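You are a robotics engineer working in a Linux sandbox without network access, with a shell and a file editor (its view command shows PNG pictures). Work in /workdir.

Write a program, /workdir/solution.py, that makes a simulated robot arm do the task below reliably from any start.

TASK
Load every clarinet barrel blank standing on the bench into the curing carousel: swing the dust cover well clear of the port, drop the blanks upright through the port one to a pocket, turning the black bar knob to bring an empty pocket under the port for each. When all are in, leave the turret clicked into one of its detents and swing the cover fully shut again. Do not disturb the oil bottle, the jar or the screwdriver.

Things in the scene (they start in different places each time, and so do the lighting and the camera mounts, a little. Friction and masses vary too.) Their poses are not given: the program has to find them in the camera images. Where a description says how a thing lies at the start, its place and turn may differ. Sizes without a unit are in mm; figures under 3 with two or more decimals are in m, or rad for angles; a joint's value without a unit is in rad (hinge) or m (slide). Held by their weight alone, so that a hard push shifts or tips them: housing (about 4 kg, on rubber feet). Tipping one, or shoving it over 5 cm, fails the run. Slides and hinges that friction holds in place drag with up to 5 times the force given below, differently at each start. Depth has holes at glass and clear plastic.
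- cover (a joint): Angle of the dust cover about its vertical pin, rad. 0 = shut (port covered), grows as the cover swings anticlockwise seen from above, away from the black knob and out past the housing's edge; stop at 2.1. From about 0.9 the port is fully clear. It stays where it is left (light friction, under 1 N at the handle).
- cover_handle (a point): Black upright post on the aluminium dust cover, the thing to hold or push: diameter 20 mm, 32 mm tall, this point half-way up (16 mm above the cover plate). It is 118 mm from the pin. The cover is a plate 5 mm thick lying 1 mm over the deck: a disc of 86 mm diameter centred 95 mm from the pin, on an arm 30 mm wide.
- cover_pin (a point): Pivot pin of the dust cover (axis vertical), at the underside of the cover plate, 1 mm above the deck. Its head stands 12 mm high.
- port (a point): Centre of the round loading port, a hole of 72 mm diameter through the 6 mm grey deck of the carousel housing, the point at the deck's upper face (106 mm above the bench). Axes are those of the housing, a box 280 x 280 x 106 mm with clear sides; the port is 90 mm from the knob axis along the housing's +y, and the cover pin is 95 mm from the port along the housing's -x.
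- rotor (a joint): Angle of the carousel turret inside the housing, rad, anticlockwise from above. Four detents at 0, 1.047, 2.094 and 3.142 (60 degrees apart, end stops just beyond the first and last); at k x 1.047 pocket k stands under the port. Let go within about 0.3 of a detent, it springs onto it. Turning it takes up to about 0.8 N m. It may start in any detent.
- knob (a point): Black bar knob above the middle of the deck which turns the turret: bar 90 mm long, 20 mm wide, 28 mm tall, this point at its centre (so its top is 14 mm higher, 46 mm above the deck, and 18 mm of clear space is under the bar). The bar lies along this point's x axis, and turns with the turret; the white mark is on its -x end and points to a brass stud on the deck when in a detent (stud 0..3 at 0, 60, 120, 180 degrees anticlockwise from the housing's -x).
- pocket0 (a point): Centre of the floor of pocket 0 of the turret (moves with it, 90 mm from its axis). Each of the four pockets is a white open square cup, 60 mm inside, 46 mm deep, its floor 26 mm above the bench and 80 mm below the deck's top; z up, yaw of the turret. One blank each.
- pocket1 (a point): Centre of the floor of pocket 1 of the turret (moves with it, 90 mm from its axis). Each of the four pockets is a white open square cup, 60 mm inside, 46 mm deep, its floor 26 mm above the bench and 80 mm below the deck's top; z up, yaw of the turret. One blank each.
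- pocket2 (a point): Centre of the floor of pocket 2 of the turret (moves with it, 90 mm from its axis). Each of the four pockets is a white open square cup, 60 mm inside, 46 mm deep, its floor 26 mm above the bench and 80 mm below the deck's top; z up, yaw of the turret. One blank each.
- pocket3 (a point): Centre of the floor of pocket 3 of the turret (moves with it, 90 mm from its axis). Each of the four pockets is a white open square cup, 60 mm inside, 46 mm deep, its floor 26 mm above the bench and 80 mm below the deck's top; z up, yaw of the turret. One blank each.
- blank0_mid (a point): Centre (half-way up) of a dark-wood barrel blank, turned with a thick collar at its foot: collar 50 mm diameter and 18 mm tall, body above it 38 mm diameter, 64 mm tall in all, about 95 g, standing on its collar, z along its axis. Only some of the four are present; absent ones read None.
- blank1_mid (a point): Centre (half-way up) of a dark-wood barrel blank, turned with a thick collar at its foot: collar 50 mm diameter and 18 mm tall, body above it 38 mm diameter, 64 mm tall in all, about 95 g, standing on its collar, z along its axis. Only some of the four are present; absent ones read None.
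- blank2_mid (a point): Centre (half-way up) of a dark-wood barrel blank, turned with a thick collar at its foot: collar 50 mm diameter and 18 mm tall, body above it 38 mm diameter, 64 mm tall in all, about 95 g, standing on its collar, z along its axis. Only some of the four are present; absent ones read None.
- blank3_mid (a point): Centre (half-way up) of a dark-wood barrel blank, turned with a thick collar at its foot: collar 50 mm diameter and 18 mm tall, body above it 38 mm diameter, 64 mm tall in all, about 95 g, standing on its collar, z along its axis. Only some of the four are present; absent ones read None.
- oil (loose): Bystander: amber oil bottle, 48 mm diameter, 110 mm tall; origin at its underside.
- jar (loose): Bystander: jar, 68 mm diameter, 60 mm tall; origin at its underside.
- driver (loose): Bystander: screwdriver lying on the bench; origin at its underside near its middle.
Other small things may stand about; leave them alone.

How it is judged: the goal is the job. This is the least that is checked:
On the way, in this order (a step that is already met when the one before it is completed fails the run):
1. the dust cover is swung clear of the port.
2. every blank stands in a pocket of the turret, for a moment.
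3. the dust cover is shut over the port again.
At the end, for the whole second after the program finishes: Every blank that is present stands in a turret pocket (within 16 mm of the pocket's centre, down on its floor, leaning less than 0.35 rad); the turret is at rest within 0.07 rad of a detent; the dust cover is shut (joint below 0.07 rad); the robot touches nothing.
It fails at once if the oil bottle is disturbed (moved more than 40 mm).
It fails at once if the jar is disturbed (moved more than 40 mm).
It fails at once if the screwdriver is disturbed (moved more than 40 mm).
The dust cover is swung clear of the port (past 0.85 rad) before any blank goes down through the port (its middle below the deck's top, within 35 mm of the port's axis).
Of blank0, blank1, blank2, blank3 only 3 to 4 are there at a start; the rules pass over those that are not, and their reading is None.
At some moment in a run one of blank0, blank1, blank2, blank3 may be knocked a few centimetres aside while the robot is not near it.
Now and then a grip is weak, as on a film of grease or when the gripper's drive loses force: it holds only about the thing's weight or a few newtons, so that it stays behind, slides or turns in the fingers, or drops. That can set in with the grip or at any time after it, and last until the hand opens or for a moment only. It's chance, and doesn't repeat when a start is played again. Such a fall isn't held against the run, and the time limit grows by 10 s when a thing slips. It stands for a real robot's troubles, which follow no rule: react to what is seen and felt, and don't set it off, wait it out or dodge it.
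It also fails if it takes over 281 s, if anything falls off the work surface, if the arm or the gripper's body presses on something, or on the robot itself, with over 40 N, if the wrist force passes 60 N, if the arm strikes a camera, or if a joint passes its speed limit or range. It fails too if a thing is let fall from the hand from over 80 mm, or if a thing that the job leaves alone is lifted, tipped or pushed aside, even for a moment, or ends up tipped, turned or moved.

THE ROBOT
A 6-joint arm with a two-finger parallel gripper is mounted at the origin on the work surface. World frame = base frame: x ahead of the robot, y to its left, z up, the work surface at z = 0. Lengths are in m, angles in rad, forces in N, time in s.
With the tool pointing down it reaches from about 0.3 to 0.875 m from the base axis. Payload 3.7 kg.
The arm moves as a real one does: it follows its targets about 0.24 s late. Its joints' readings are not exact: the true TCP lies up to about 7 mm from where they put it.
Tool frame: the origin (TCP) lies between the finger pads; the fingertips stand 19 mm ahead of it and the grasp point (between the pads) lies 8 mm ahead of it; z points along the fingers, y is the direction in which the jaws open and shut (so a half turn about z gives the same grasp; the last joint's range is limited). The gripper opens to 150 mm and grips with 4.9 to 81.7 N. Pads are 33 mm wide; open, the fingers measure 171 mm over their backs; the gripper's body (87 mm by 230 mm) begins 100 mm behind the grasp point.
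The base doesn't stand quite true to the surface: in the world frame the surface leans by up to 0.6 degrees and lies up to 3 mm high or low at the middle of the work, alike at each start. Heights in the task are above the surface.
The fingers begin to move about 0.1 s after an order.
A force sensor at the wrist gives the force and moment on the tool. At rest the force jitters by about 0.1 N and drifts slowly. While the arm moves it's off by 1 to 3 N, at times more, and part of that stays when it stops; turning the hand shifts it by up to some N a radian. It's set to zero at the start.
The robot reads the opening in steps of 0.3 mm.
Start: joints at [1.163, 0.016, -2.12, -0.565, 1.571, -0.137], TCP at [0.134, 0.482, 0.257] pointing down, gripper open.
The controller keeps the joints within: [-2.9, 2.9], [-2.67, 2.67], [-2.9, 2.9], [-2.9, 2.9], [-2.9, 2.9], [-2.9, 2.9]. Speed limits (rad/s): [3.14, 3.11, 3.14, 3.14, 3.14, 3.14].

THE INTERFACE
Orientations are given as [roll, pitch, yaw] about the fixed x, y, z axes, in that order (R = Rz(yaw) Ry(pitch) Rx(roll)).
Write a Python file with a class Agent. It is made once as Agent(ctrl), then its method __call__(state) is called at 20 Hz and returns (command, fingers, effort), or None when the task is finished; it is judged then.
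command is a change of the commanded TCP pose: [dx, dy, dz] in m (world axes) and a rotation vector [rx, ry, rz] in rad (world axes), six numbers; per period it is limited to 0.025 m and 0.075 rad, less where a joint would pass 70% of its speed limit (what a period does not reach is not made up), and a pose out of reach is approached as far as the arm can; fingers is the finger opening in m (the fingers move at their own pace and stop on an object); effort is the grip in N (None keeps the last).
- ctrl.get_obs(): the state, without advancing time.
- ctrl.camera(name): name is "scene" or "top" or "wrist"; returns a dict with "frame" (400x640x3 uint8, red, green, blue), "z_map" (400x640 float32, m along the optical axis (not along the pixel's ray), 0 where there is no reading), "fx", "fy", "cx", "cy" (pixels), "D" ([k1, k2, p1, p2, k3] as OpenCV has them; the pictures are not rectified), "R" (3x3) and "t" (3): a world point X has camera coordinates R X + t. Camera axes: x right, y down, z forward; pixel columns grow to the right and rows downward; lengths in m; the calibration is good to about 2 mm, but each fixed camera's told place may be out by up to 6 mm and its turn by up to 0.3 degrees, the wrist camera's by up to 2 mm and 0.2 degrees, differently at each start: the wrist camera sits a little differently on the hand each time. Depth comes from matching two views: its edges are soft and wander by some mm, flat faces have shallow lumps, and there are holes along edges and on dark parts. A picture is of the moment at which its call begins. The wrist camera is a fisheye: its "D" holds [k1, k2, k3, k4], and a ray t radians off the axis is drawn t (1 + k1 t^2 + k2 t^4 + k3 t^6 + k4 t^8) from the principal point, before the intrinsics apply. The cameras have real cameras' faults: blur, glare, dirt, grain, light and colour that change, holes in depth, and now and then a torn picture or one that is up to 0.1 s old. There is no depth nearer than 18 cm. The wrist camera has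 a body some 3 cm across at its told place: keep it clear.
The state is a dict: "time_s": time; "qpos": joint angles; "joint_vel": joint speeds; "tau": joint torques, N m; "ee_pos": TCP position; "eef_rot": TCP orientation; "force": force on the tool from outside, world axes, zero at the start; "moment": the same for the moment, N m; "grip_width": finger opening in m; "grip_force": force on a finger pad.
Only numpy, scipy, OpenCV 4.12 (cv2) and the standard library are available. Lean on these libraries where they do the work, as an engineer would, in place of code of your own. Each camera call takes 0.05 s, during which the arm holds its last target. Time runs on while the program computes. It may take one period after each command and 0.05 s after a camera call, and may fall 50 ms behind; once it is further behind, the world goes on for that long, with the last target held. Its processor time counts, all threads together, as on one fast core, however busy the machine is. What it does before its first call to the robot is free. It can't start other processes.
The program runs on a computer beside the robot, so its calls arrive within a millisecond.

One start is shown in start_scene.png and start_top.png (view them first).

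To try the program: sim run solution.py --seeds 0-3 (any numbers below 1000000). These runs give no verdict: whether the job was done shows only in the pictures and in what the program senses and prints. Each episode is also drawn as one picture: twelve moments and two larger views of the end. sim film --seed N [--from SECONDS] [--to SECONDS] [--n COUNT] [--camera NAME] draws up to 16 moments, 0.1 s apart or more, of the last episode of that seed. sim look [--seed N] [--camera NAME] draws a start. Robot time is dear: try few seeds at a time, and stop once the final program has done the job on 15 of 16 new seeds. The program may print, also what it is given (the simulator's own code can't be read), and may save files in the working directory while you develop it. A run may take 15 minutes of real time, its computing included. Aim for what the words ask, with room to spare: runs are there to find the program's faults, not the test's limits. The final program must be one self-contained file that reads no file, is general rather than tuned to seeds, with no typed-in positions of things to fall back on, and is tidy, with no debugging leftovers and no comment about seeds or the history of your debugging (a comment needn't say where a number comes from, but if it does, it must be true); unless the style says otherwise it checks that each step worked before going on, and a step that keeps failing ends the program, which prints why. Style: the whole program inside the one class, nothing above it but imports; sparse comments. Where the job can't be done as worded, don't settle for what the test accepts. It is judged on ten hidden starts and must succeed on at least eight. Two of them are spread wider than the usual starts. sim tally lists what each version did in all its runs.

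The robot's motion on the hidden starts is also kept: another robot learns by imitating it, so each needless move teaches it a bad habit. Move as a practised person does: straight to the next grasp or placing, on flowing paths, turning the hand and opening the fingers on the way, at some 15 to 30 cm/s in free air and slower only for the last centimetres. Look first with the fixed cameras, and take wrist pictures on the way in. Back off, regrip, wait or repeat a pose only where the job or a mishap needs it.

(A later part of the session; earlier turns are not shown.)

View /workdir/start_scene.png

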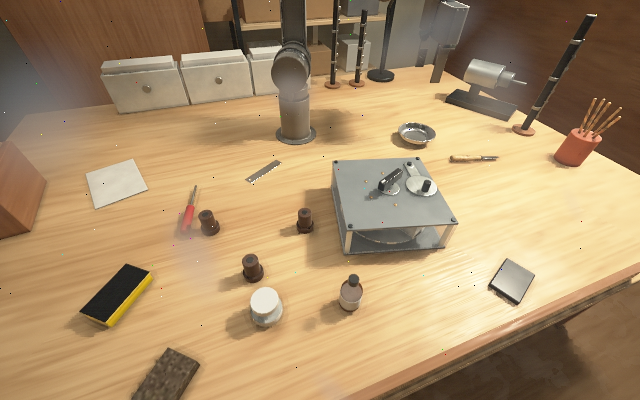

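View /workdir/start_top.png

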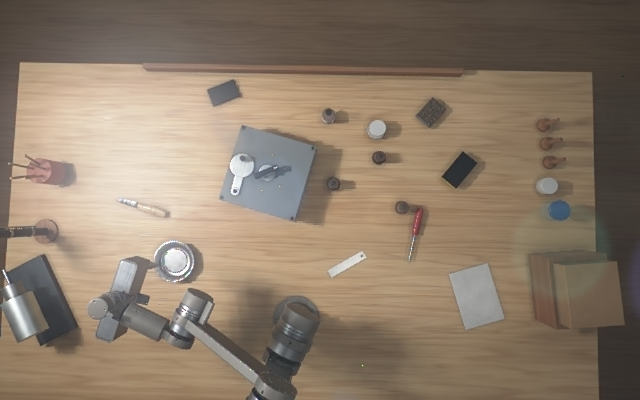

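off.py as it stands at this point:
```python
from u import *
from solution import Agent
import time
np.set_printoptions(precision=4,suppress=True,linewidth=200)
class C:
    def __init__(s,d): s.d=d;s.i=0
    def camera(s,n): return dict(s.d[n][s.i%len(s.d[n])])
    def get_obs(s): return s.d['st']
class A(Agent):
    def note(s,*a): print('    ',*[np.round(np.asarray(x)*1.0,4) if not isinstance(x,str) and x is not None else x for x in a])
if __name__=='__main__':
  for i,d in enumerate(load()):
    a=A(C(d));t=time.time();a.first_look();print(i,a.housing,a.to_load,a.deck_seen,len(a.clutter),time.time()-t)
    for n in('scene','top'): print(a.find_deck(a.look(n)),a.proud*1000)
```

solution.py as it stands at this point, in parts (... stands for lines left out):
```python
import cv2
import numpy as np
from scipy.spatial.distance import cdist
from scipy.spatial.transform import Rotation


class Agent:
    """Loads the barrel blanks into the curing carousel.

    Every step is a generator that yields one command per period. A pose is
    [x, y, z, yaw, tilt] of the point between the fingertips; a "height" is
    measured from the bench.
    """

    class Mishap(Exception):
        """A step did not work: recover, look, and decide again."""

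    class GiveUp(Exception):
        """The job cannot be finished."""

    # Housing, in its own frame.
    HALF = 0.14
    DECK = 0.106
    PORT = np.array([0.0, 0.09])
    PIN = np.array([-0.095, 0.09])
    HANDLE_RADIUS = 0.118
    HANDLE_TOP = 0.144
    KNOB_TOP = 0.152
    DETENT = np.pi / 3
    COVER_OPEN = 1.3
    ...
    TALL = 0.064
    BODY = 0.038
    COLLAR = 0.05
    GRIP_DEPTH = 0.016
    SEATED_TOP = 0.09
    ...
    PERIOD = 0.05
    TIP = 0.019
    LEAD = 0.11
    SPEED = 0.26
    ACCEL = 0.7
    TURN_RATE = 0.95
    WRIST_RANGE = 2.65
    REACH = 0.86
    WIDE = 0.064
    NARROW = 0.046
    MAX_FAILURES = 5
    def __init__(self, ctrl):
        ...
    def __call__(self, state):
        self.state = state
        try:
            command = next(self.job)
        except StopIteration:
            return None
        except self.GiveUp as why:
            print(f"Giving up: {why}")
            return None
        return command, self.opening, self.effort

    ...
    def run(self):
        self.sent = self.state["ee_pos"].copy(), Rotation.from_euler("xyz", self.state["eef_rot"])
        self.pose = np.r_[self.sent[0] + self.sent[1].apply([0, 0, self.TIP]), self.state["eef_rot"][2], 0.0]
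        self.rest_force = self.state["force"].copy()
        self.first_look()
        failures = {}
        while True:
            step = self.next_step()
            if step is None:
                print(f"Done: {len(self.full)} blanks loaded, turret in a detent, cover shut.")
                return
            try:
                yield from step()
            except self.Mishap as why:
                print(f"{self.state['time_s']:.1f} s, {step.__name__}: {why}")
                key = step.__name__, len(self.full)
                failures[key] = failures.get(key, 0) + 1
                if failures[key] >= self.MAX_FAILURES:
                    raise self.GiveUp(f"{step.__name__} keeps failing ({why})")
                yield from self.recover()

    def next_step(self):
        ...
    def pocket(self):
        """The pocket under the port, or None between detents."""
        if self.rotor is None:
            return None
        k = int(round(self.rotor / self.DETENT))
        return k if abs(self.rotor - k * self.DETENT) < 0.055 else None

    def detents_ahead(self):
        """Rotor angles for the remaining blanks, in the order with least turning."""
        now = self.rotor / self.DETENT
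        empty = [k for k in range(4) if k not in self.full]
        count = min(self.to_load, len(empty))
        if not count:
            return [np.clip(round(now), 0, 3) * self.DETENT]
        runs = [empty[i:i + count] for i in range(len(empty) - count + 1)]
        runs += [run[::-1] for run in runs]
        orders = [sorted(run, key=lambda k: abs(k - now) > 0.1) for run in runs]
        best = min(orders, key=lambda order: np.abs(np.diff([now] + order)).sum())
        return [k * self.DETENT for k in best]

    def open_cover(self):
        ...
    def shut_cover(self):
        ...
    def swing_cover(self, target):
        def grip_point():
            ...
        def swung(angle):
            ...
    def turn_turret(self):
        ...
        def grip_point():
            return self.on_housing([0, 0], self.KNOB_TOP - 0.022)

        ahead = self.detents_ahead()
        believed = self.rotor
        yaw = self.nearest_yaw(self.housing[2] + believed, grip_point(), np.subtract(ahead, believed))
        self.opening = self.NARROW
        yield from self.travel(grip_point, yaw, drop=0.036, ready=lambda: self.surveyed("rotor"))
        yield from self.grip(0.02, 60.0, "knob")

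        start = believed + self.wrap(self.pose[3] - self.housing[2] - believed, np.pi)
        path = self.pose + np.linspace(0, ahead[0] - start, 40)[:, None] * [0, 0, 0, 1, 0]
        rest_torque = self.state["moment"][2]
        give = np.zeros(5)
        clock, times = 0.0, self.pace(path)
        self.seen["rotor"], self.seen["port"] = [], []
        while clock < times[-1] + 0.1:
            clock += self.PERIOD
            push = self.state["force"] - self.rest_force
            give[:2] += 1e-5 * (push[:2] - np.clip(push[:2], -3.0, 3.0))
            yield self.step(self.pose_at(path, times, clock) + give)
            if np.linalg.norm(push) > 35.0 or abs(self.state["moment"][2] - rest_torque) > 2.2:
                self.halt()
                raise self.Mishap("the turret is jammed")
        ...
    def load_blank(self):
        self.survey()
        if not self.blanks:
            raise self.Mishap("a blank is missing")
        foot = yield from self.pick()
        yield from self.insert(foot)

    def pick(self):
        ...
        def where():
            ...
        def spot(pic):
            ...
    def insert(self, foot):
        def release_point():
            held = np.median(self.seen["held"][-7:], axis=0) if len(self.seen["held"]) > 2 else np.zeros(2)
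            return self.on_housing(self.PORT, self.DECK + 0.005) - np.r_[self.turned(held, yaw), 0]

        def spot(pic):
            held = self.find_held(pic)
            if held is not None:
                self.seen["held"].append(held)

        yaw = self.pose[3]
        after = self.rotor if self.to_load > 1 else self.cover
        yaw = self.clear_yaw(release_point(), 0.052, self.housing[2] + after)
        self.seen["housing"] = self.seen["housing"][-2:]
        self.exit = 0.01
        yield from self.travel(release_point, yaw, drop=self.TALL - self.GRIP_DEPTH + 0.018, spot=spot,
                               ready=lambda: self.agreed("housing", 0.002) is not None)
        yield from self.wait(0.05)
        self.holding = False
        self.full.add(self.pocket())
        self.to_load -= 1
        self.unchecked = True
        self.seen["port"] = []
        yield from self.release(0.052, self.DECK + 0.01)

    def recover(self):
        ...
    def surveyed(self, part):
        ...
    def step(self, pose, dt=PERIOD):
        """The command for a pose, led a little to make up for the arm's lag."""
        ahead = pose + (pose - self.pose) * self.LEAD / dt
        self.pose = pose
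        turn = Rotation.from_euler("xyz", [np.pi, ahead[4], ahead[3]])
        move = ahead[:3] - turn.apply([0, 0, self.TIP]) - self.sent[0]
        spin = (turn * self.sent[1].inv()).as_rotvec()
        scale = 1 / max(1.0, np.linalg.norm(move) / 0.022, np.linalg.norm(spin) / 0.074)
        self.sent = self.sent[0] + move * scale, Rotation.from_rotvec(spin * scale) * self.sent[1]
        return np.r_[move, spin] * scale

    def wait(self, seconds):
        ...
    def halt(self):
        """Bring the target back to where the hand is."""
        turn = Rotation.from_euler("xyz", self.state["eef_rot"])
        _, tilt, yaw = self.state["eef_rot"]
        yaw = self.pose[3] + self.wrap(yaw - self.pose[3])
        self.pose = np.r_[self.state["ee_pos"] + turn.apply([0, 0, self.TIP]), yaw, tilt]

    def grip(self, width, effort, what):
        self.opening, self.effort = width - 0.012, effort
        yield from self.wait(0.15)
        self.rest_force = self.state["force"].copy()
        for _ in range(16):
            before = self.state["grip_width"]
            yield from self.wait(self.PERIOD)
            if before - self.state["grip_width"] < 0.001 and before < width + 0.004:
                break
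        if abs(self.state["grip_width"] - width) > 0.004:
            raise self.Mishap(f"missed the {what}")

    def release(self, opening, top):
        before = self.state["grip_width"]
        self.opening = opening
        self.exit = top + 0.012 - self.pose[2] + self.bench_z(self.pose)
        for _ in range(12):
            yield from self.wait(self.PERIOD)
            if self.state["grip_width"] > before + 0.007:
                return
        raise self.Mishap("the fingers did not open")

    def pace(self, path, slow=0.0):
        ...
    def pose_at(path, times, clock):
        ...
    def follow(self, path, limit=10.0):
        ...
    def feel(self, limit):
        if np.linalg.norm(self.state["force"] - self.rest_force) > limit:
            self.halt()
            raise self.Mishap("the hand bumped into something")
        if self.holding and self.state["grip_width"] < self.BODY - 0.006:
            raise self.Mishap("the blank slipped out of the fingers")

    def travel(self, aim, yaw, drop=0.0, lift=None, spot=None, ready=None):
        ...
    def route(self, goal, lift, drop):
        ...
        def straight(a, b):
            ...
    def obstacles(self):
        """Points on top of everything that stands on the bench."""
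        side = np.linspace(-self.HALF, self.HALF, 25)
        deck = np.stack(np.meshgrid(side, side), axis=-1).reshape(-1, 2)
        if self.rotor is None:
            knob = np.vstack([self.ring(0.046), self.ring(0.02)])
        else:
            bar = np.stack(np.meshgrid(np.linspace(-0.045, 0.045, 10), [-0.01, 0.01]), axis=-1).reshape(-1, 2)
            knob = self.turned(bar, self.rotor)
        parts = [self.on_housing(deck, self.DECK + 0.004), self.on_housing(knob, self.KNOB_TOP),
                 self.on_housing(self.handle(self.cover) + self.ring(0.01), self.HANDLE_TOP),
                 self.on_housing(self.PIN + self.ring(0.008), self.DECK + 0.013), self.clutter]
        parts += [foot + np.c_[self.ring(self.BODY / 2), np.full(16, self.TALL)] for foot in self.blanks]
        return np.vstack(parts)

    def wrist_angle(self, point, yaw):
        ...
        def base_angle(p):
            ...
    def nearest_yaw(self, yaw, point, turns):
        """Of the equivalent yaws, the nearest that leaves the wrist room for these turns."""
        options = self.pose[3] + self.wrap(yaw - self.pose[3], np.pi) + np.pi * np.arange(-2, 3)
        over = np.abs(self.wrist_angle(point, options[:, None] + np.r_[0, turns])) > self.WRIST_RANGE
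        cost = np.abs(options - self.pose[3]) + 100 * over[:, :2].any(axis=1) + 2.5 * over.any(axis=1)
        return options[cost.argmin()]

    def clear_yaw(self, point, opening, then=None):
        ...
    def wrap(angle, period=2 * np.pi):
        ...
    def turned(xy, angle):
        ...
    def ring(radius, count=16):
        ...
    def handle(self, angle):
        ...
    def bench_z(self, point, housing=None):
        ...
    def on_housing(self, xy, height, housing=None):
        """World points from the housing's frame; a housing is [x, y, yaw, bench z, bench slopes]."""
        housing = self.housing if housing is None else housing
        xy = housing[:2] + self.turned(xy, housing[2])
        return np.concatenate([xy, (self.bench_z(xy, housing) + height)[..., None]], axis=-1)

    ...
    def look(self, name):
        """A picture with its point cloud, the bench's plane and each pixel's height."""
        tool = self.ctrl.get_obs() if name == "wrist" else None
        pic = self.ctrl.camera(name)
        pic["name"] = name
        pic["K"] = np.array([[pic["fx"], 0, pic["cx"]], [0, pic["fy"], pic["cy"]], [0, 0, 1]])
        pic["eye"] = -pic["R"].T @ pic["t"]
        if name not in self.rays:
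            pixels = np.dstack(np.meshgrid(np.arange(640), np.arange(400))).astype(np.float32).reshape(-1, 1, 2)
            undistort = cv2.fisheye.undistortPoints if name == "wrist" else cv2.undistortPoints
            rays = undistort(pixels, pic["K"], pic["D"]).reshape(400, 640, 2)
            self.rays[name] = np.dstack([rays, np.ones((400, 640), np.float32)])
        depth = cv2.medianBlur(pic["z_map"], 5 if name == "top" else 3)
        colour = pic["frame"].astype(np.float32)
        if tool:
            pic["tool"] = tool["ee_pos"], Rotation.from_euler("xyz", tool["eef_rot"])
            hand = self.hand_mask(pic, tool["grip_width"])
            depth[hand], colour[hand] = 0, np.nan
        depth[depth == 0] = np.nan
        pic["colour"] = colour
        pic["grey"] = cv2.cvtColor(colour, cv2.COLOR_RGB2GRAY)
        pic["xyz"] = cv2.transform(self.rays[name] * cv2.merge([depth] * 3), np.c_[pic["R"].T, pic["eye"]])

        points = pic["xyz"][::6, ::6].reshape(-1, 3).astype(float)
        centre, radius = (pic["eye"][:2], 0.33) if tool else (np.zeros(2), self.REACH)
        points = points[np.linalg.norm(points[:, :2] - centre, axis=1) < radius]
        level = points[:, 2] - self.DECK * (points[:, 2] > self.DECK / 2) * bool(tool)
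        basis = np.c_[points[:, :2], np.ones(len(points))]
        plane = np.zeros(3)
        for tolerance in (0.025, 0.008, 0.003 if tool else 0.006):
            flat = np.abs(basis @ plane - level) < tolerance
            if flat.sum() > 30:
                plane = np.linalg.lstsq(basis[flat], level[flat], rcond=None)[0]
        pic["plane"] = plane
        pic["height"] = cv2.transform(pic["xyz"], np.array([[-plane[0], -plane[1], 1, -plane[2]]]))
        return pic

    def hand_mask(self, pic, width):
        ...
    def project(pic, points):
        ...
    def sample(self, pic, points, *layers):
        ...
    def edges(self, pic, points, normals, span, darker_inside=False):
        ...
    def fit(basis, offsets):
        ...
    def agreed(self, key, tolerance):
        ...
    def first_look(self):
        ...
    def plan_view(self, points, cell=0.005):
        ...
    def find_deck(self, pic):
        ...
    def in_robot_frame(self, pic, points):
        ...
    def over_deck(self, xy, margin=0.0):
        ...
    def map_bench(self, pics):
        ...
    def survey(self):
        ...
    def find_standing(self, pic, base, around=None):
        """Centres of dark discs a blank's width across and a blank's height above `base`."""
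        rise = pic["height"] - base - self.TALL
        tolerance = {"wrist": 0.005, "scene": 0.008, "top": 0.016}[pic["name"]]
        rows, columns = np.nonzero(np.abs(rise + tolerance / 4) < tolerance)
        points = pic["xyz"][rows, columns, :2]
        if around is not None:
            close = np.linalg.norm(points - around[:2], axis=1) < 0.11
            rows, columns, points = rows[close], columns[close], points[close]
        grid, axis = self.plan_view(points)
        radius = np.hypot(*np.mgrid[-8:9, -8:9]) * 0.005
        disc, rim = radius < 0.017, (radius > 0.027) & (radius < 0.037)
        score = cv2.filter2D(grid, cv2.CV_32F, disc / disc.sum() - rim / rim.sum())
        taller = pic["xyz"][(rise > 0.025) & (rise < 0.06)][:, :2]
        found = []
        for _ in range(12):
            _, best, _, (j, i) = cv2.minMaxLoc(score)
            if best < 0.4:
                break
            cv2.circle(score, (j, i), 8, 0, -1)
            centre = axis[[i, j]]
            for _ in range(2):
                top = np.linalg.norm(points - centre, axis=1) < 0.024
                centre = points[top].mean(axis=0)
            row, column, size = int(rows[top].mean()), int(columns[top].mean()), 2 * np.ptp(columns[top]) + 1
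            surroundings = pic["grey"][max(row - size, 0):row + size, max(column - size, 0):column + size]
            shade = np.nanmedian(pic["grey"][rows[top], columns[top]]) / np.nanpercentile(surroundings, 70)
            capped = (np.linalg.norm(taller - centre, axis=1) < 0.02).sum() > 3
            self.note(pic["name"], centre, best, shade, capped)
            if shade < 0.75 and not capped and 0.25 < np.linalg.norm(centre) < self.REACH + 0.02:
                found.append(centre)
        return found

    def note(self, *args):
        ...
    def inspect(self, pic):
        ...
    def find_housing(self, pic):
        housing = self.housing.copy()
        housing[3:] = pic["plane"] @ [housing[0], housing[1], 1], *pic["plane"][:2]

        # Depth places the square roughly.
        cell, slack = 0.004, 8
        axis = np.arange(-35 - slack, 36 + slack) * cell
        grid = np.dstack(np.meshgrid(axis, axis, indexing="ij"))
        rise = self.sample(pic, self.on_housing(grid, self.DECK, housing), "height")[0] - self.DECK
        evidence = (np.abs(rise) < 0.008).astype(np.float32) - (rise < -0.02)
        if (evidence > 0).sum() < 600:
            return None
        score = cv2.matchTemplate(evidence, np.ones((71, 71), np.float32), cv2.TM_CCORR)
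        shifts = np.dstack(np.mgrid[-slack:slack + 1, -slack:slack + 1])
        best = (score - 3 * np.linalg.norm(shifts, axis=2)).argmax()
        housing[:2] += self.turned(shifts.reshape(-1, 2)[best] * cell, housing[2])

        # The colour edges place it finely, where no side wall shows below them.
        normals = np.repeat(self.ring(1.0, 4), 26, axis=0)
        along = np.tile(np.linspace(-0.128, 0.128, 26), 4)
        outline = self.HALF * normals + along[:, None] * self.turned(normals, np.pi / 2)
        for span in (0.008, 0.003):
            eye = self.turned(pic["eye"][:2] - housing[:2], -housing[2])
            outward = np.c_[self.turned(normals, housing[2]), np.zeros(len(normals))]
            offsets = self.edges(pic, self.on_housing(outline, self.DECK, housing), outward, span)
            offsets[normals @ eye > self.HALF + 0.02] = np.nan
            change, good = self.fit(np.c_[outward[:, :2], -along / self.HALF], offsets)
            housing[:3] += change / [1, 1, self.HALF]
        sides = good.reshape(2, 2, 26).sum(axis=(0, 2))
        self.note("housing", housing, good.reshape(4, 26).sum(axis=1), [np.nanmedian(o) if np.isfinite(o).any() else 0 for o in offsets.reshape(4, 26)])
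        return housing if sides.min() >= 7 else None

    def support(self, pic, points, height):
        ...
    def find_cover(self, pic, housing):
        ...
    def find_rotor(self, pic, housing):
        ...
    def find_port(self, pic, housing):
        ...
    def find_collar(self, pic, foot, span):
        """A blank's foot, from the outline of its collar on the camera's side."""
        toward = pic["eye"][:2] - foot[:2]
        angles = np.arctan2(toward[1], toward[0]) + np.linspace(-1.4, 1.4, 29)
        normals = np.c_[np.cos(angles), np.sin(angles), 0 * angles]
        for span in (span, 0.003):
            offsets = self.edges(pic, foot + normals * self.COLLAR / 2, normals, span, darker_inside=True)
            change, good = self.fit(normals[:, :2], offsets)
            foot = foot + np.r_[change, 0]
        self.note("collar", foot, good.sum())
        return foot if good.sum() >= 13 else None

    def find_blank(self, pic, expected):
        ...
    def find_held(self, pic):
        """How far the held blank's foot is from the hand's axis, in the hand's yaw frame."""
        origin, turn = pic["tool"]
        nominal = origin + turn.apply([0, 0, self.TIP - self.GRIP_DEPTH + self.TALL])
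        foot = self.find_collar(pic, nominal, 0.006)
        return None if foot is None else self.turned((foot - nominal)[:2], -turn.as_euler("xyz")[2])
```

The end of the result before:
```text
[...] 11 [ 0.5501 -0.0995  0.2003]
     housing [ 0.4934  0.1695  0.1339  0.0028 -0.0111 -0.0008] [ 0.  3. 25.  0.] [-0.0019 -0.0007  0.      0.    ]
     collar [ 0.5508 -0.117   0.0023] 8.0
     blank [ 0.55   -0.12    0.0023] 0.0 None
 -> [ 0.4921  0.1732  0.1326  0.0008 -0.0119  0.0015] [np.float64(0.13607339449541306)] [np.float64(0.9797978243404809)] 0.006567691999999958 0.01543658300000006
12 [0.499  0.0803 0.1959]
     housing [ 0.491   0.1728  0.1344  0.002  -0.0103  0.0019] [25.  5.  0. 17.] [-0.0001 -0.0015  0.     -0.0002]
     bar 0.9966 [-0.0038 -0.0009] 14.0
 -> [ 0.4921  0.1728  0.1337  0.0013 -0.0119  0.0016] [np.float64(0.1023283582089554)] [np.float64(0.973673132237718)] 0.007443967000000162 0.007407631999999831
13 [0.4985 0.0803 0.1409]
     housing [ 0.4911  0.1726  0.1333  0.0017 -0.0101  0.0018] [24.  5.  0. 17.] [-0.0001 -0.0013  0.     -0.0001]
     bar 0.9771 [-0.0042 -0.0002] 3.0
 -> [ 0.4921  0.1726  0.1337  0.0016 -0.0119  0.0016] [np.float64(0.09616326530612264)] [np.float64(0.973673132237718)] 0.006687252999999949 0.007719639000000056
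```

```bash
cd /workdir; cat > v.py <<'E'
from off import *
log,pics=pickle.load(open('logs/ex1.pkl','rb'))
d=load()[0];c=C(d);a=A(c);a.note=lambda *x:0;a.first_look()
out=[]
for i in (1,3,5):
    st,p=pics[i];c.d={'wrist':[p],'st':st};pic=a.look('wrist');h=a.find_housing(pic)
    ax=np.arange(-.08,.08,.00025);g=np.dstack(np.meshgrid(ax,-ax))
    im=np.nan_to_num(a.sample(pic,a.on_housing(g,.152,h),'colour')[0])[...,::-1].astype(np.uint8).copy()
    b=a.turned([[-.045,-.01],[.045,-.01],[.045,.01],[-.045,.01]],np.pi/3)
    cv2.polylines(im,[(b*[1,-1]/.00025+320).astype(np.int32)],True,(0,255,0))
    out.append(im)
    # profiles
    for nm,n in(('+x',[1,0]),('+y',[0,1]),('-y',[0,-1]),('-x',[-1,0])):
        n=np.array(n);t=a.turned(n,np.pi/2);o=np.arange(-.005,.0051,.0005)
        g=n*(.14+o[:,None,None])+t*np.linspace(-.12,.12,60)[:,None]
        print(i,nm,np.nanmedian(a.sample(pic,a.on_housing(g,.106,h),'colour')[0][...,0],axis=1).round())
    H=pic['height'];near=np.linalg.norm(pic['xyz'][...,:2]-pic['eye'][:2],axis=2)<.3
    print([np.median(H[near&(abs(H-z)<.004)])-z for z in(0,.106,.152)])
o2=[]
for i in (7,9,8):
    st,p=pics[i];c.d={'wrist':[p],'st':st};pic=a.look('wrist');a.blanks=[];f=a.find_blank(pic,np.array([.55,-.14,0]))
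    im=cv2.resize(p['frame'][185:265,300:380,::-1],None,fx=8,fy=8,interpolation=2)
    for r,z in((.025,0),(.025,.018),(.019,.064)):
        for u in a.project(pic,f+np.c_[a.ring(r,40),np.full(40,z)]): cv2.circle(im,tuple(int(v) for v in (u-[300,185]+.5)*8),1,(0,255,0),-1)
    o2.append(im)
cv2.imwrite('pics/a.png',np.vstack([np.hstack(out),np.hstack(o2)]))
E
python3 v.py 2>/dev/null
```

View /workdir/pics/a.png

```text
1 +x [172. 172. 172. 172. 172. 173. 174. 174. 175. 175. 175. 178. 180. 182. 183. 184. 186. 188. 189. 190. 192.]
1 +y [179. 180. 181. 183. 185. 188. 194. 204. 214. 223. 228. 231. 233. 235. 236. 237. 237. 237. 237. 236. 236.]
1 -y [153. 154. 155. 156. 157. 158. 158. 155. 152. 147. 144. 142. 141. 140. 139. 140. 140. 141. 142. 143. 143.]
1 -x [nan nan nan nan nan nan nan nan nan nan nan nan nan nan nan nan nan nan nan nan nan]
[np.float32(7.0010545e-05), np.float32(-0.000188604), np.float32(-0.0005465448)]
3 +x [156. 156. 156. 156. 157. 157. 158. 159. 159. 159. 160. 161. 165. 169. 172. 175. 177. 178. 179. 180. 181.]
3 +y [161. 161. 161. 162. 164. 168. 175. 183. 194. 206. 215. 219. 222. 222. 224. 224. 224. 224. 224. 224. 224.]
3 -y [127. 128. 128. 129. 130. 131. 132. 130. 129. 126. 127. 127. 126. 127. 128. 129. 129. 130. 131. 131. 132.]
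3 -x [nan nan nan nan nan nan nan nan nan nan nan nan nan nan nan nan nan nan nan nan nan]
[np.float32(7.6842494e-05), np.float32(-0.0001469329), np.float32(-0.00059483945)]
5 +x [186. 186. 187. 188. 189. 191. 192. 195. 200. 208. 217. 226. 233. 237. 239. 240. 241. 241. 241. 241. 242.]
5 +y [197. 197. 198. 198. 199. 200. 202. 205. 210. 216. 223. 231. 237. 240. 243. 244. 245. 246. 246. 246. 246.]
5 -y [181. 182. 183. 183. 181. 178. 173. 168. 163. 159. 156. 155. 156. 158. 159. 160. 161. 162. 164. 164. 165.]
5 -x [190. 191. 193. 195. 199. 207. 215. 225. 233. 239. 242. 244. 245. 245. 246. 245. 246. 246. 246. 246. 246.]
[np.float32(7.753773e-05), np.float32(-0.00023508072), np.float32(-0.0007929504)]
```

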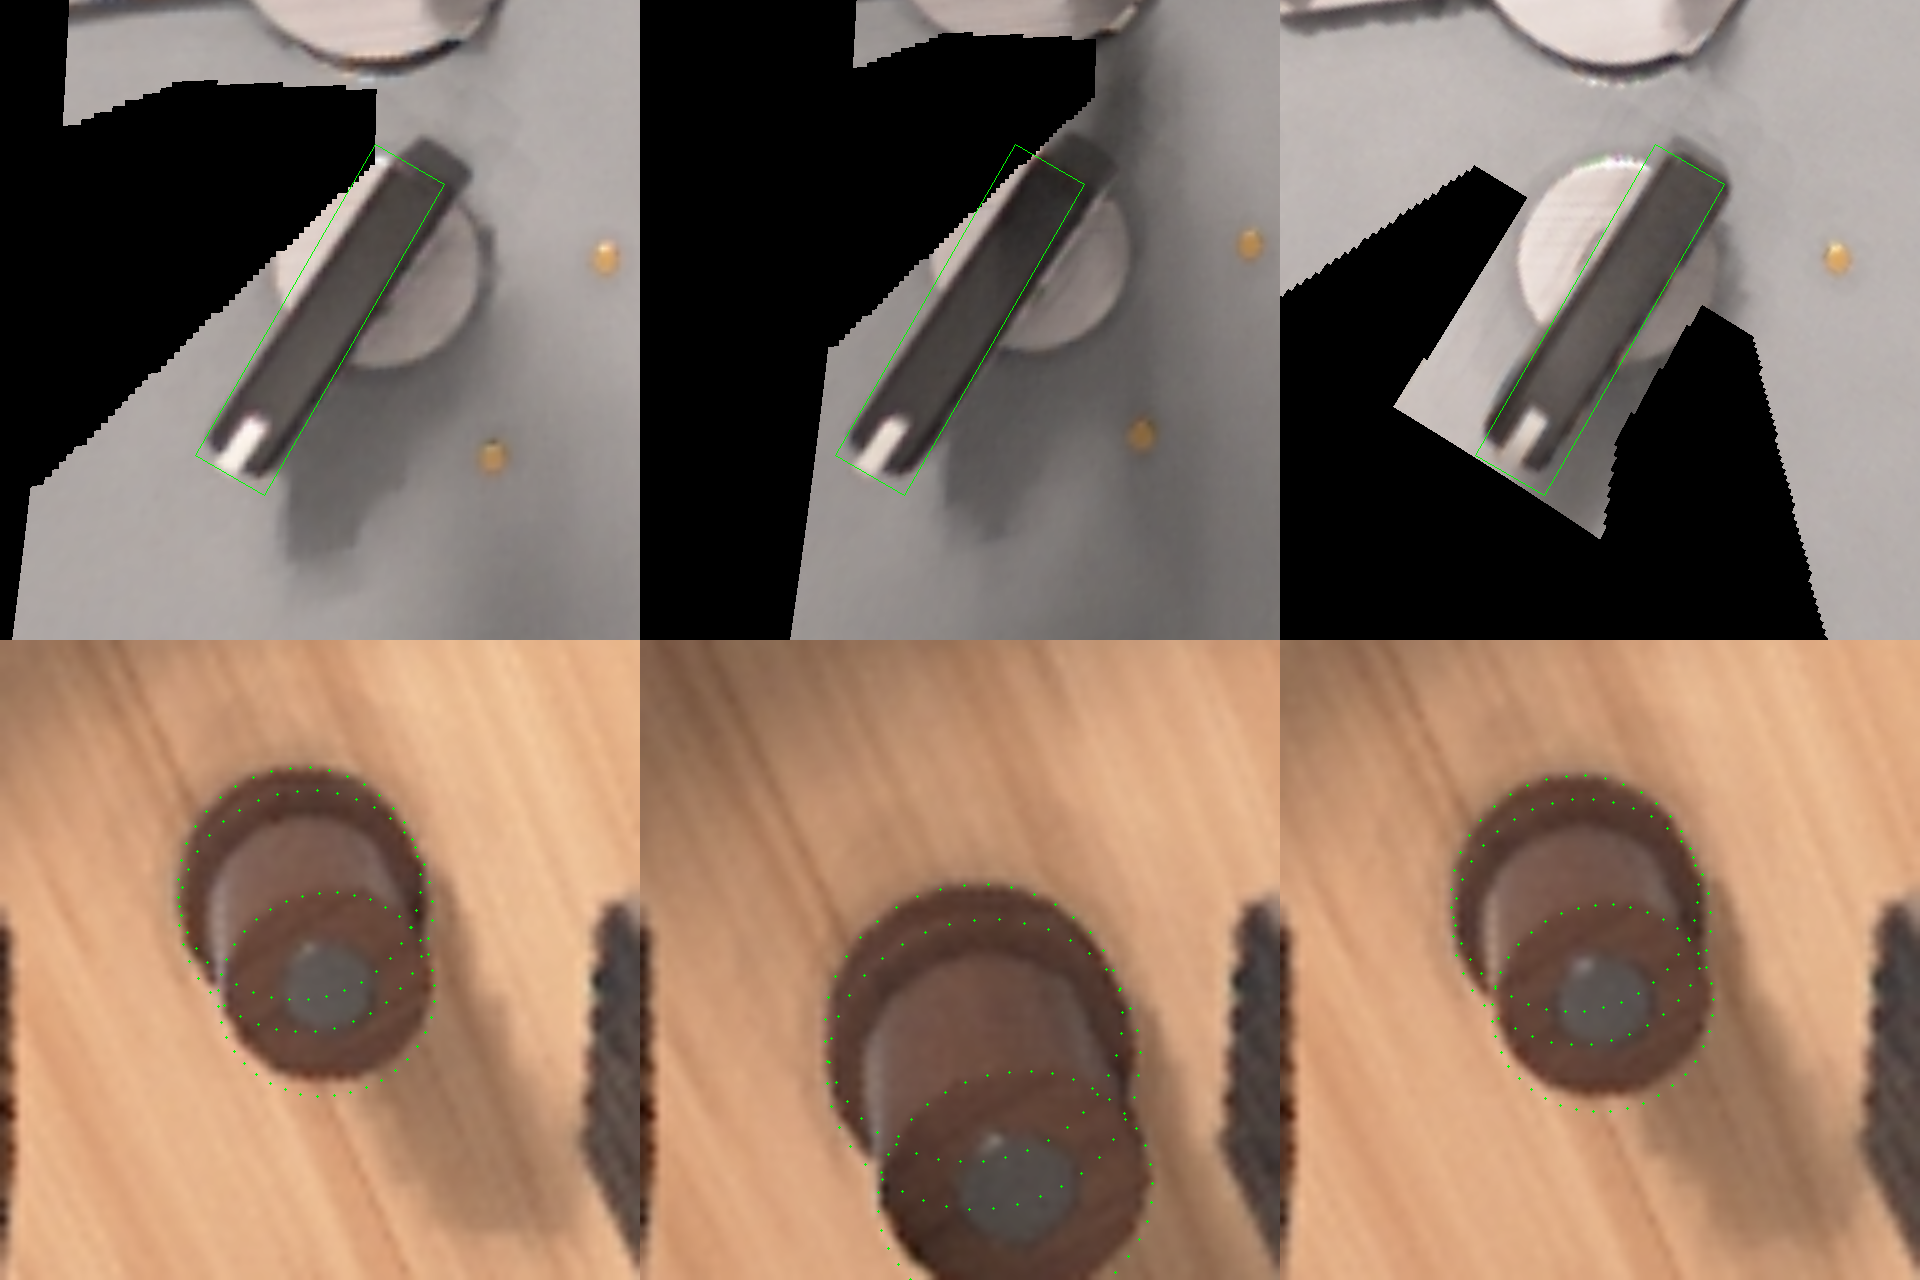

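```bash
cd /workdir; cat > v.py <<'E'
from off import *
log,pics=pickle.load(open('logs/ex1.pkl','rb'))
d=load()[0];c=C(d);a=A(c);a.note=lambda *x:0;a.first_look()
for g in (1,2.2):
  for i in (1,3,5,12,13,7,9):
    st,p=pics[i];c.d={'wrist':[p],'st':st};pic=a.look('wrist');pic['colour']=255*(pic['colour']/255)**g
    if i in(7,9):
        a.blanks=[];f=a.find_blank(pic,np.array([.55,-.14,0]))
        t=pic['eye']-f;an=np.arctan2(t[1],t[0])+np.linspace(-1.5,1.5,29);n=np.c_[np.cos(an),np.sin(an),0*an]
        o=a.edges(pic,f+n*.025,n,.004,True);n2=-n[7:-7];o2=a.edges(pic,f+n2*.019+[0,0,.064],n2,.004,True)
        print(g,i,'collar',a.fit(np.c_[n[:,:2],np.ones(29)],o)[0]*1000,a.fit(np.c_[np.r_[n,n2][:,:2],np.ones(44)],np.r_[o,o2])[0]*1000);continue
    h=a.find_housing(pic)
    if h is None: continue
    N=np.repeat(a.ring(1.0,4),26,axis=0);al=np.tile(np.linspace(-.128,.128,26),4);ol=.14*N+al[:,None]*a.turned(N,np.pi/2)
    O=np.c_[a.turned(N,h[2]),np.zeros(104)];o=a.edges(pic,a.on_housing(ol,.106,h),O,.004)
    ch,good=a.fit(np.c_[O[:,:2],-al/.14,np.ones(104)],o)
    n=np.c_[a.ring(1,16),np.zeros(16)];sc=[]
    for s in([1,1],[1,-1],[-1,1]):
        o=a.edges(pic,a.on_housing(np.array(s)*.13,.108,h)+n*.006,n,.004,True);x,gd=a.fit(np.c_[n[:,:2],np.ones(16)],o);sc.append(np.r_[a.turned(x[:2],-h[2]),x[2]]*1000)
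    print(g,i,h[:3],ch*1000,good.reshape(4,26).sum(1),np.round(sc,1).tolist())
E
python3 v.py 2>/dev/null
```

```text
1 1 [0.4918 0.1736 0.1312] [ 0.7386 -0.5155  0.2544 -0.7272] [23 11  0 21] [[0.1, -1.2, -0.3], [0.3, 0.7, 0.4], [0.0, 0.0, 0.0]]
1 3 [0.492  0.1732 0.13  ] [ 0.6961 -0.368   0.0966 -0.6426] [24 10  0 16] [[-0.1, -1.2, -0.2], [0.3, 0.4, 0.3], [0.0, 0.0, 0.0]]
1 5 [0.4926 0.1713 0.1337] [ 0.7101  1.0088 -0.0159 -0.8935] [24 19 12  4] [[0.0, -0.0, 0.4], [-0.0, 1.4, 0.5], [1.5, -0.2, 0.7]]
1 12 [0.491  0.1728 0.1345] [ 0.8685 -0.5462  0.0027 -0.7742] [24 13  0 17] [[0.7, -1.6, 1.1], [-0.2, -0.3, -0.2], [0.0, 0.0, 0.0]]
1 13 [0.4911 0.1726 0.1333] [ 1.0578 -0.7533 -0.0594 -0.9145] [22  8  0 17] [[0.0, -1.0, 1.1], [-0.1, 0.0, -0.1], [0.0, 0.0, 0.0]]
1 7 collar [ 0.0514  0.3987 -0.3397] [ 0.4517  1.4157 -1.1597]
1 9 collar [ 0.0682  0.5669 -0.4739] [ 0.1166  1.1068 -0.8806]
2.2 1 [0.4917 0.1737 0.1321] [ 0.8198 -0.5786  0.1834 -0.7681] [24 11  0 21] [[1.5, -2.8, 1.1], [0.3, 0.4, 0.5], [0.0, 0.0, 0.0]]
2.2 3 [0.4919 0.1734 0.1302] [ 0.736  -0.4953  0.0723 -0.6597] [23 10  0 17] [[0.8, -2.3, 0.8], [0.5, 0.3, 0.5], [0.0, 0.0, 0.0]]
2.2 5 [0.4926 0.1714 0.1339] [ 0.6828  0.9992  0.0132 -0.8769] [25 19 12  4] [[0.7, -1.2, 1.4], [0.1, 1.2, 0.7], [1.4, -0.5, 1.1]]
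2.2 12 [0.4911 0.1729 0.1348] [ 0.8921 -0.587  -0.0378 -0.8138] [24 13  0 17] [[1.0, -1.8, 1.5], [-0.3, -0.5, 0.0], [0.0, 0.0, 0.0]]
2.2 13 [0.4911 0.1726 0.1331] [ 1.1067 -0.8016  0.0163 -0.941 ] [23  9  0 17] [[0.0, -0.8, 1.0], [-0.1, -0.2, 0.1], [0.0, 0.0, 0.0]]
2.2 7 collar [ 0.0049  0.0494 -0.0472] [ 0.4211  1.1746 -0.9299]
2.2 9 collar [ 0.0571  0.4419 -0.3665] [ 0.0989  0.9355 -0.737 ]
```

```bash
cd /workdir; df -h . | tail -1; python3 - <<'E'
s=open('solution.py').read()
def rep(a,b):
    global s
    assert s.count(a)==1,(s.count(a),a)
    s=s.replace(a,b)
rep('''        return k if abs(self.rotor - k * self.DETENT) < 0.055 else None''','''        return k if abs(self.rotor - k * self.DETENT) < (0.1 if self.to_load else 0.05) else None''')
rep('''            return self.on_housing(self.PORT, self.DECK + 0.005) - np.r_[self.turned(held, yaw), 0]''',
'''            pocket = self.turned(self.PORT, np.clip(self.rotor - k * self.DETENT, -0.075, 0.075))
            return self.on_housing(pocket, self.DECK + 0.005) - np.r_[self.turned(held, yaw), 0]''')
rep('''        yaw = self.pose[3]
        after''','''        k, yaw = self.pocket(), self.pose[3]
        after''')
rep("self.full.add(self.pocket())","self.full.add(k)")
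rep('''        xy = housing[:2] + self.turned(xy, housing[2])
''','''        xy = housing[:2] + self.turned(xy, housing[2]) - housing[4:] * (height - self.DECK)
''')
rep('''        outline = self.HALF * normals''','''        outline = (self.HALF - self.EDGE_BIAS) * normals''')
rep('''    # Arm.
''','''    # Outlines show a little inside their true place in the wrist pictures.
    EDGE_BIAS = 0.0008

    # Arm.
''')
rep("foot + normals * self.COLLAR / 2,","foot + normals * (self.COLLAR - self.EDGE_BIAS) / 2,")
rep("if best < 0.4:",'if best < (0.7 if pic["name"] == "top" else 0.45):')
rep("shade < 0.75","shade < 0.85")
open('solution.py','w').write(s)
E
cat > harness.py <<'E'


Base=Agent
import pickle, time, os, traceback
class Tap:
    def __init__(s,c): s.c=c; s.pics=[]; s.st=None
    def get_obs(s): s.st=s.c.get_obs(); return s.st
    def camera(s,n):
        p=s.c.camera(n); s.pics.append((n,s.st,dict(p))); return p
class Agent(Base):
    def __init__(s,c):
        s.tap=Tap(c); s.log=[]; s.notes=[]; s.ev=[]
        super().__init__(s.tap)
    def note(s,*a): s.notes.append((len(s.tap.pics)-1,s.state['time_s'],[np.array(x) if isinstance(x,np.ndarray) else x for x in a]))
    def next_step(s):
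        st=super().next_step()
        s.ev.append((s.state['time_s'],st and st.__name__,s.to_load,s.cover,s.rotor,s.housing.copy()))
        return st
    def __call__(s,st):
        s.tap.st=st
        try: r=super().__call__(st)
        except Exception:
            print(traceback.format_exc()); r=None
        if r is None:
            for n in('scene','top','wrist'): s.tap.get_obs(); s.tap.camera(n)
            for n,_,p in s.tap.pics: p['z_map']=p['z_map'].astype(np.float16) if n=='wrist' else p['z_map']
            h=s.ev[0][5] if s.ev else [0,0]
            name='/workdir/logs/r_%d_%d_%d.pkl'%(time.time()%1e6,h[0]*1000,h[1]*1000)
            pickle.dump(dict(log=s.log,pics=s.tap.pics,notes=s.notes,ev=s.ev),open(name,'wb')); print(name, ' '.join('%s@%.1f'%((e[1] or 'end')[:4],e[0]) for e in s.ev))
        else: s.log.append(dict(st=st,pose=s.pose.copy(),op=s.opening,hold=s.holding,rest=s.rest_force.copy(),housing=s.housing.copy(),rotor=s.rotor,cover=s.cover,npic=len(s.tap.pics),blanks=list(s.blanks),full=set(s.full)))
        return r
E
cat > dev.sh <<'E'
#!/bin/bash
# usage: dev.sh seeds [extra-file]
cat solution.py harness.py $2 > dev.py; sim run dev.py --seeds $1
E
chmod +x dev.sh; ./dev.sh 0
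```

```text
/dev/vda        252G  2.0G   80G   3% /
seed 0: stopped at 43.95 s: the program stopped with an error, or used up its computing time (43.95 s)
  peaks (forces smoothed over 0.04 s; joint_speed as a share of its limit): {'wrist_N': 20.77, 'joint_speed': 0.32}
  printed:
    Traceback (most recent call last):
      File "/workdir/dev.py", line 924, in __call__
        pickle.dump(dict(log=s.log,pics=s.tap.pics,notes=s.notes,ev=s.ev),open(name,'wb')); print(name, ' '.join('%s@%.1f'%((e[1] or 'end')[:4],e[0]) for e in s.ev))
        ~~~~~~~~~~~^^^^^^^^^^^^^^^^^^^^^^^^^^^^^^^^^^^^^^^^^^^^^^^^^^^^^^^^^^^^^^^^^^^^^^^
    OSError: [Errno 27] File too large
    43.8 s, load_blank: no clear view of the goal
    Giving up: no recovery yet
seed 0 drawn, picture: /workdir/pics/film_14_0.png
1 run
```

View /workdir/pics/film_14_0.png

```bash
cd /workdir; ls -la logs; wc -l solution.py
```

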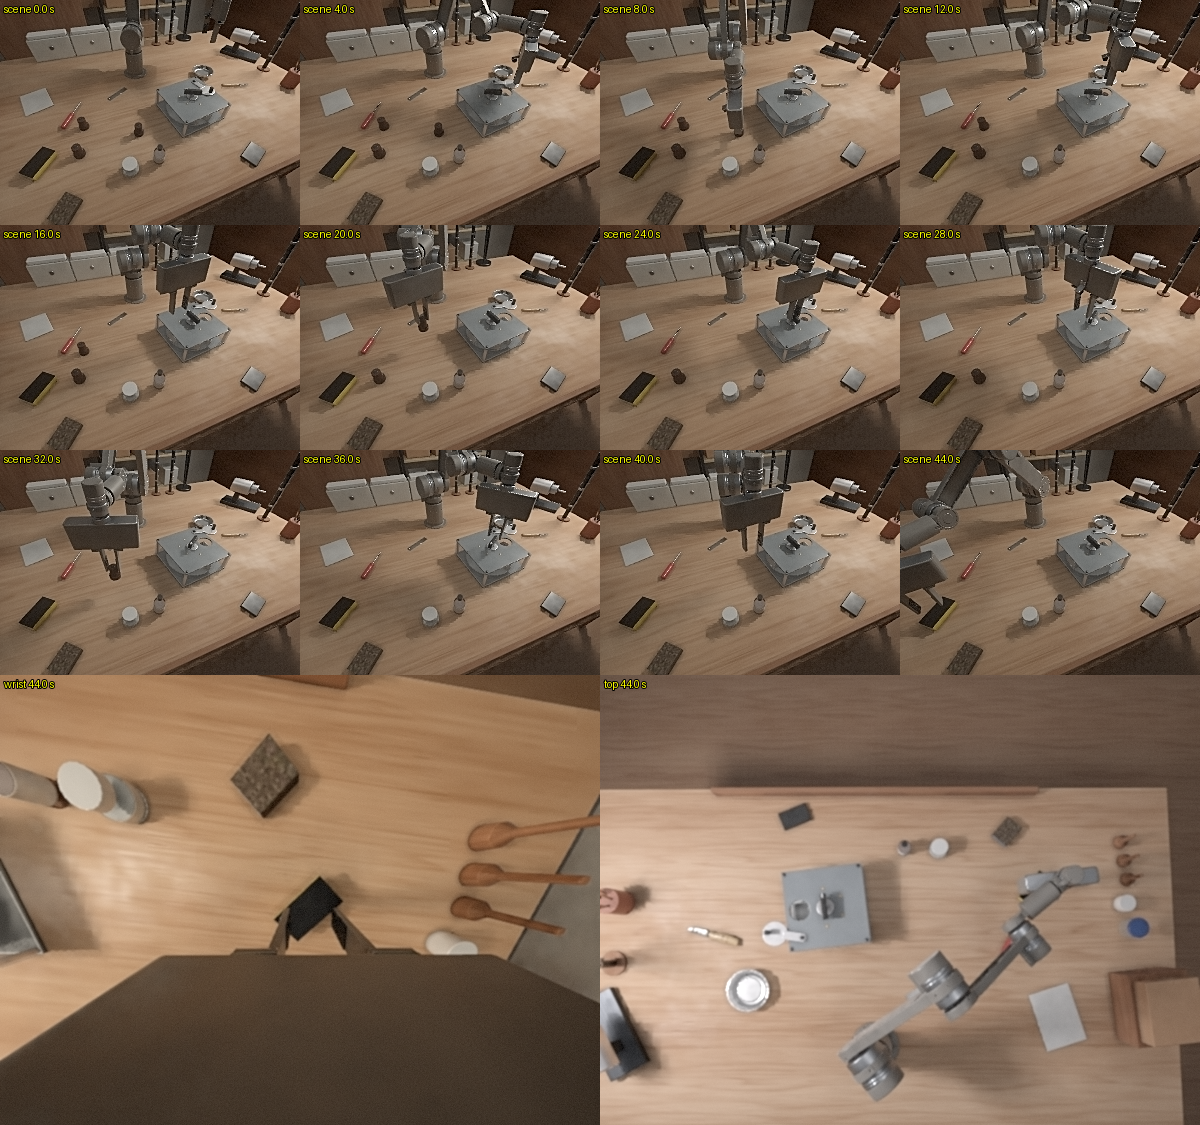

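```text
total 90284
drwxr-xr-x 2 agent agent     4096 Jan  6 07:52 .
drwxr-xr-x 5 agent agent     4096 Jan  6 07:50 ..
-rw-r--r-- 1 agent agent 25330189 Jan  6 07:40 ex1.pkl
-rw-r--r-- 1 agent agent 67108864 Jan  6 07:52 r_221954_491_173.pkl
895 solution.py
```

```bash
cd /workdir; rm logs/r_*; cat > solution.py <<'E'
import cv2
import numpy as np
from scipy.optimize import least_squares
from scipy.spatial import KDTree
from scipy.spatial.distance import cdist
from scipy.spatial.transform import Rotation


class Agent:
    """Loads the barrel blanks into the curing carousel.

    Every step is a generator that yields one command per period. A pose is
    [x, y, z, yaw, tilt] of the point between the fingertips. A height is
    measured from the bench, a z in the frame of the arm's own readings.
    """

    class Mishap(Exception):
        """A step did not work: recover, look, and decide again."""

    class GiveUp(Exception):
        """The job cannot be finished."""

    # Housing, in its own frame.
    HALF = 0.14
    DECK = 0.106
    PORT = np.array([0.0, 0.09])
    PIN = np.array([-0.095, 0.09])
    HANDLE_RADIUS = 0.118
    HANDLE_TOP = 0.144
    KNOB_TOP = 0.152
    DETENT = np.pi / 3
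    COVER_OPEN = 1.3

    # Blank.
    TALL = 0.064
    BODY = 0.038
    COLLAR = 0.05
    COLLAR_TALL = 0.018
    SEATED_TOP = 0.09
    GRIP_DEPTH = 0.016
    HANG = TALL - GRIP_DEPTH

    # Arm and hand.
    PERIOD = 0.05
    TIP = 0.019
    LEAD = 0.11
    SPEED = 0.26
    ACCEL = 0.7
    TURN_RATE = 0.95
    WRIST_RANGE = 2.65
    REACH = 0.86
    WIDE = 0.064
    NARROW = 0.046

    # Outlines show a little inside their true place in the wrist pictures.
    EDGE_BIAS = 0.0008
    EMPTY, SEATED, STUCK = range(3)
    MAX_TRIES = 6

    def __init__(self, ctrl):
        self.ctrl = ctrl
        self.rays = {}
        self.seen = {key: [] for key in ("housing", "cover", "rotor", "port", "blank", "held")}
        self.deck_seen = {}
        self.housing = None
        self.cover = 0.0
        self.rotor = None
        self.full = set()
        self.port_in_doubt = False
        self.stuck = None
        self.total = 3
        self.blanks = []
        self.fallen = None
        self.clutter = None
        self.home = None
        self.gripped = None
        self.way_out = 0.0
        self.opening = 0.15
        self.effort = 15.0
        self.job = self.run()

    def __call__(self, state):
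        self.state = state
        try:
            command = next(self.job)
        except StopIteration:
            return None
        except self.GiveUp as why:
            print(f"Giving up: {why}")
            return None
        return command, self.opening, self.effort

    @property
    def to_load(self):
        return max(self.total - len(self.full), 0)

    @property
    def holding(self):
        return self.gripped == self.BODY

    # ------------------------------------------------------------------ the job

    def run(self):
        self.pose = np.r_[self.state["ee_pos"], self.state["eef_rot"][2], 0.0]
        self.resync()
        self.first_look()
        tries, trouble = {}, "it has no effect"
        while (step := self.next_step()) is not None:
            key = step.__name__, len(self.full)
            tries[key] = tries.get(key, 0) + 1
            if tries[key] > self.MAX_TRIES:
                raise self.GiveUp(f"{step.__name__} keeps failing: {trouble}")
            try:
                yield from step()
            except self.Mishap as why:
                trouble = why
                print(f"{self.state['time_s']:.1f} s, {step.__name__}: {why}")
                yield from self.recover(thorough=tries[key] > 1)
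        print(f"Done: {len(self.full)} blanks loaded, turret in a detent, cover shut.")

    def next_step(self):
        if self.stuck is not None:
            return self.ease_in
        if self.to_load and self.cover < 1.05:
            return self.open_cover
        if self.pocket() is None or (self.to_load and self.pocket() in self.full):
            return self.turn_turret
        if self.to_load:
            return self.stand_up if self.fallen is not None else self.load_blank
        if self.cover > 0.04:
            return self.shut_cover
        return None

    def pocket(self):
        """The pocket under the port, or None between detents."""
        if self.rotor is None:
            return None
        k = int(round(self.rotor / self.DETENT))
        return k if abs(self.rotor - k * self.DETENT) < (0.1 if self.to_load else 0.05) else None

    def pocket_centre(self):
        """Where a blank should go down, which friction can leave a little off the port's centre."""
        return self.turned(self.PORT, np.clip(self.wrap(self.rotor, self.DETENT), -0.075, 0.075))

    def detents_ahead(self):
        """Rotor angles for the remaining blanks, in the order with least turning."""
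        now = self.rotor / self.DETENT
        empty = [k for k in range(4) if k not in self.full]
        if not self.to_load:
            return [np.clip(round(now), 0, 3) * self.DETENT]
        runs = [empty[i:i + self.to_load] for i in range(len(empty) - self.to_load + 1)]
        orders = [sorted(run[::way], key=lambda k: abs(k - now) > 0.1) for run in runs for way in (1, -1)]
        best = min(orders, key=lambda order: np.abs(np.diff([now] + order)).sum())
        return [k * self.DETENT for k in best]

    def open_cover(self):
        yield from self.take_handle(self.COVER_OPEN)
        yield from self.swing(self.COVER_OPEN)
        yield from self.release(self.WIDE, self.HANDLE_TOP)

    def shut_cover(self):
        self.survey()
        if self.to_load:
            return
        yield from self.take_handle(0.0)
        yield from self.swing(0.025)
        yield from self.wait(0.1)
        sideways = self.turned([0, 1], self.housing[2])
        for _ in range(14):
            if (self.state["force"] - self.rest_force)[:2] @ sideways > 7.0:
                self.halt()
                break
            yield self.step(self.pose - np.r_[0.0005 * sideways, 0, 0, 0])
        yield from self.release(self.NARROW, self.HANDLE_TOP)
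        yield from self.rise(self.way_out + 0.03)
        yield from self.look_round()
        if self.agreed("cover", 0.04) is None or self.cover > 0.04:
            self.cover = max(self.cover, 0.041)
            raise self.Mishap("the cover is not seen to be shut")

    def take_handle(self, target):
        def grip_point():
            return self.on_housing(self.handle(self.cover), self.HANDLE_TOP - 0.022)

        yaw = self.nearest_yaw(self.housing[2] + self.cover, grip_point(), [target - self.cover])
        self.opening = self.NARROW
        yield from self.travel(grip_point, yaw, 0.036, lambda: self.sure_of("cover"))
        yield from self.grip(0.02, 8.0, "cover's handle")

    def swing(self, target):
        """Carry the handle round the pin, turning the hand with it."""
        pin = self.on_housing(self.PIN, self.HANDLE_TOP - 0.022)[:2]
        arm = self.pose[:2] - pin
        turns = np.linspace(0, target - self.wrap(np.arctan2(arm[1], arm[0]) - self.housing[2]), 60)
        moves = np.array([self.turned(arm, turn) - arm for turn in turns])
        self.seen["cover"] = []
        yield from self.follow(self.pose + np.c_[moves, moves @ self.housing[4:], turns, 0 * turns], limit=22.0)
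        self.cover = target

    def turn_turret(self):
        if self.rotor is None:
            raise self.Mishap("the knob has not been made out")

        def grip_point():
            return self.on_housing([0, 0], self.KNOB_TOP - 0.022)

        start, ahead = self.rotor, self.detents_ahead()
        yaw = self.nearest_yaw(self.housing[2] + start, grip_point(), np.subtract(ahead, start))
        self.opening = self.NARROW
        yield from self.travel(grip_point, yaw, 0.036, lambda: self.sure_of("rotor"))
        yield from self.grip(0.02, 60.0, "knob")

        # The hand gives way to side forces, so that it turns about the turret's own axis.
        start += self.wrap(self.pose[3] - self.housing[2] - start, np.pi)
        path = self.pose + np.linspace(0, ahead[0] - start, 40)[:, None] * [0, 0, 0, 1, 0]
        times, give, rest_torque = self.pace(path), np.zeros(5), self.state["moment"][2]
        self.seen["rotor"], self.seen["port"] = [], []
        for clock in np.arange(self.PERIOD, times[-1] + 0.1, self.PERIOD):
            push = (self.state["force"] - self.rest_force)[:2]
            give[:2] += 1e-5 * (push - np.clip(push, -3.0, 3.0))
            yield self.step(self.pose_at(path, times, clock) + give)
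            self.rotor = start + self.pose[3] - path[0, 3]
            self.feel(35.0)
            if abs(self.state["moment"][2] - rest_torque) > 2.2:
                self.halt()
                raise self.Mishap("the turret is jammed")
        yield from self.release(self.WIDE if self.to_load else self.NARROW, self.KNOB_TOP)

    def load_blank(self):
        self.survey()
        if not self.blanks:
            raise self.Mishap("a blank is missing")
        yield from self.pick()
        yield from self.insert()

    def pick(self):
        def where():
            return np.median(self.seen["blank"][-3:], axis=0) if len(self.seen["blank"]) > 1 else foot

        def spot(pic):
            self.record("blank", self.find_blank(pic, where()))

        port = self.on_housing(self.PORT, 0.0)
        foot = min(self.blanks, key=lambda b: np.linalg.norm(b[:2] - port[:2]))
        self.blanks = [b for b in self.blanks if b is not foot]
        self.seen["blank"], self.seen["held"] = [], []
        self.opening = self.WIDE
        up, arrived = np.array([0, 0, self.HANG]), False
        while not arrived:
            foot = where()
            arrived = yield from self.travel(lambda: where() + up, self.clear_yaw(foot + up, self.WIDE),
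                                             self.GRIP_DEPTH + 0.014, lambda: self.agreed("blank", 0.003) is not None,
                                             spot, leeway=0.02)
        self.home = self.pose.copy()
        yield from self.grip(self.BODY, 15.0, "blank")
        self.way_out = 0.008

    def insert(self):
        def release_point():
            held = np.median(self.seen["held"][-5:], axis=0) if len(self.seen["held"]) > 2 else np.zeros(2)
            return self.on_housing(self.pocket_centre(), self.DECK + 0.005) - np.r_[self.turned(held, yaw), 0]

        def spot(pic):
            self.record("held", self.find_held(pic))

        def ready():
            return self.sure_of("rotor") and self.agreed("cover", 0.06) is not None

        pocket, yaw = self.pocket(), self.pose[3]
        next_yaw = self.housing[2] + (self.rotor if self.to_load > 1 else self.cover)
        yaw = self.clear_yaw(release_point(), 0.052, next_yaw)
        yield from self.travel(release_point, yaw, self.HANG + 0.018, ready, spot)
        yield from self.wait(0.05)
        self.full.add(pocket)
        self.port_in_doubt, self.seen["port"] = True, []
        yield from self.release(0.052, self.DECK + 0.01)

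    def sure_of(self, part):
        return (not self.port_in_doubt and self.agreed("housing", 0.002) is not None
                and self.agreed(part, 0.04) is not None)

    # ------------------------------------------------------------------ mishaps

    def recover(self, thorough):
        """Get the hand free and empty, then find out how things stand."""
        for _ in range(self.MAX_TRIES):
            try:
                if self.holding and abs(self.state["grip_width"] - self.BODY) < 0.004:
                    yield from self.put_back()
                elif self.holding:
                    self.port_in_doubt = bool(self.over_deck(self.pose[:2]))
                self.gripped, self.opening = None, self.WIDE
                yield from self.wait(0.35)
                yield from self.rise(0.04 if self.pose[2] < 0.17 else 0.01)
                if abs(self.pose[4]) > 0.1:
                    yield from self.hop(np.r_[self.pose[:2], max(self.pose[2], 0.2), self.pose[3], 0.0])
                yield from self.look_round()
                self.resync()
                self.search()
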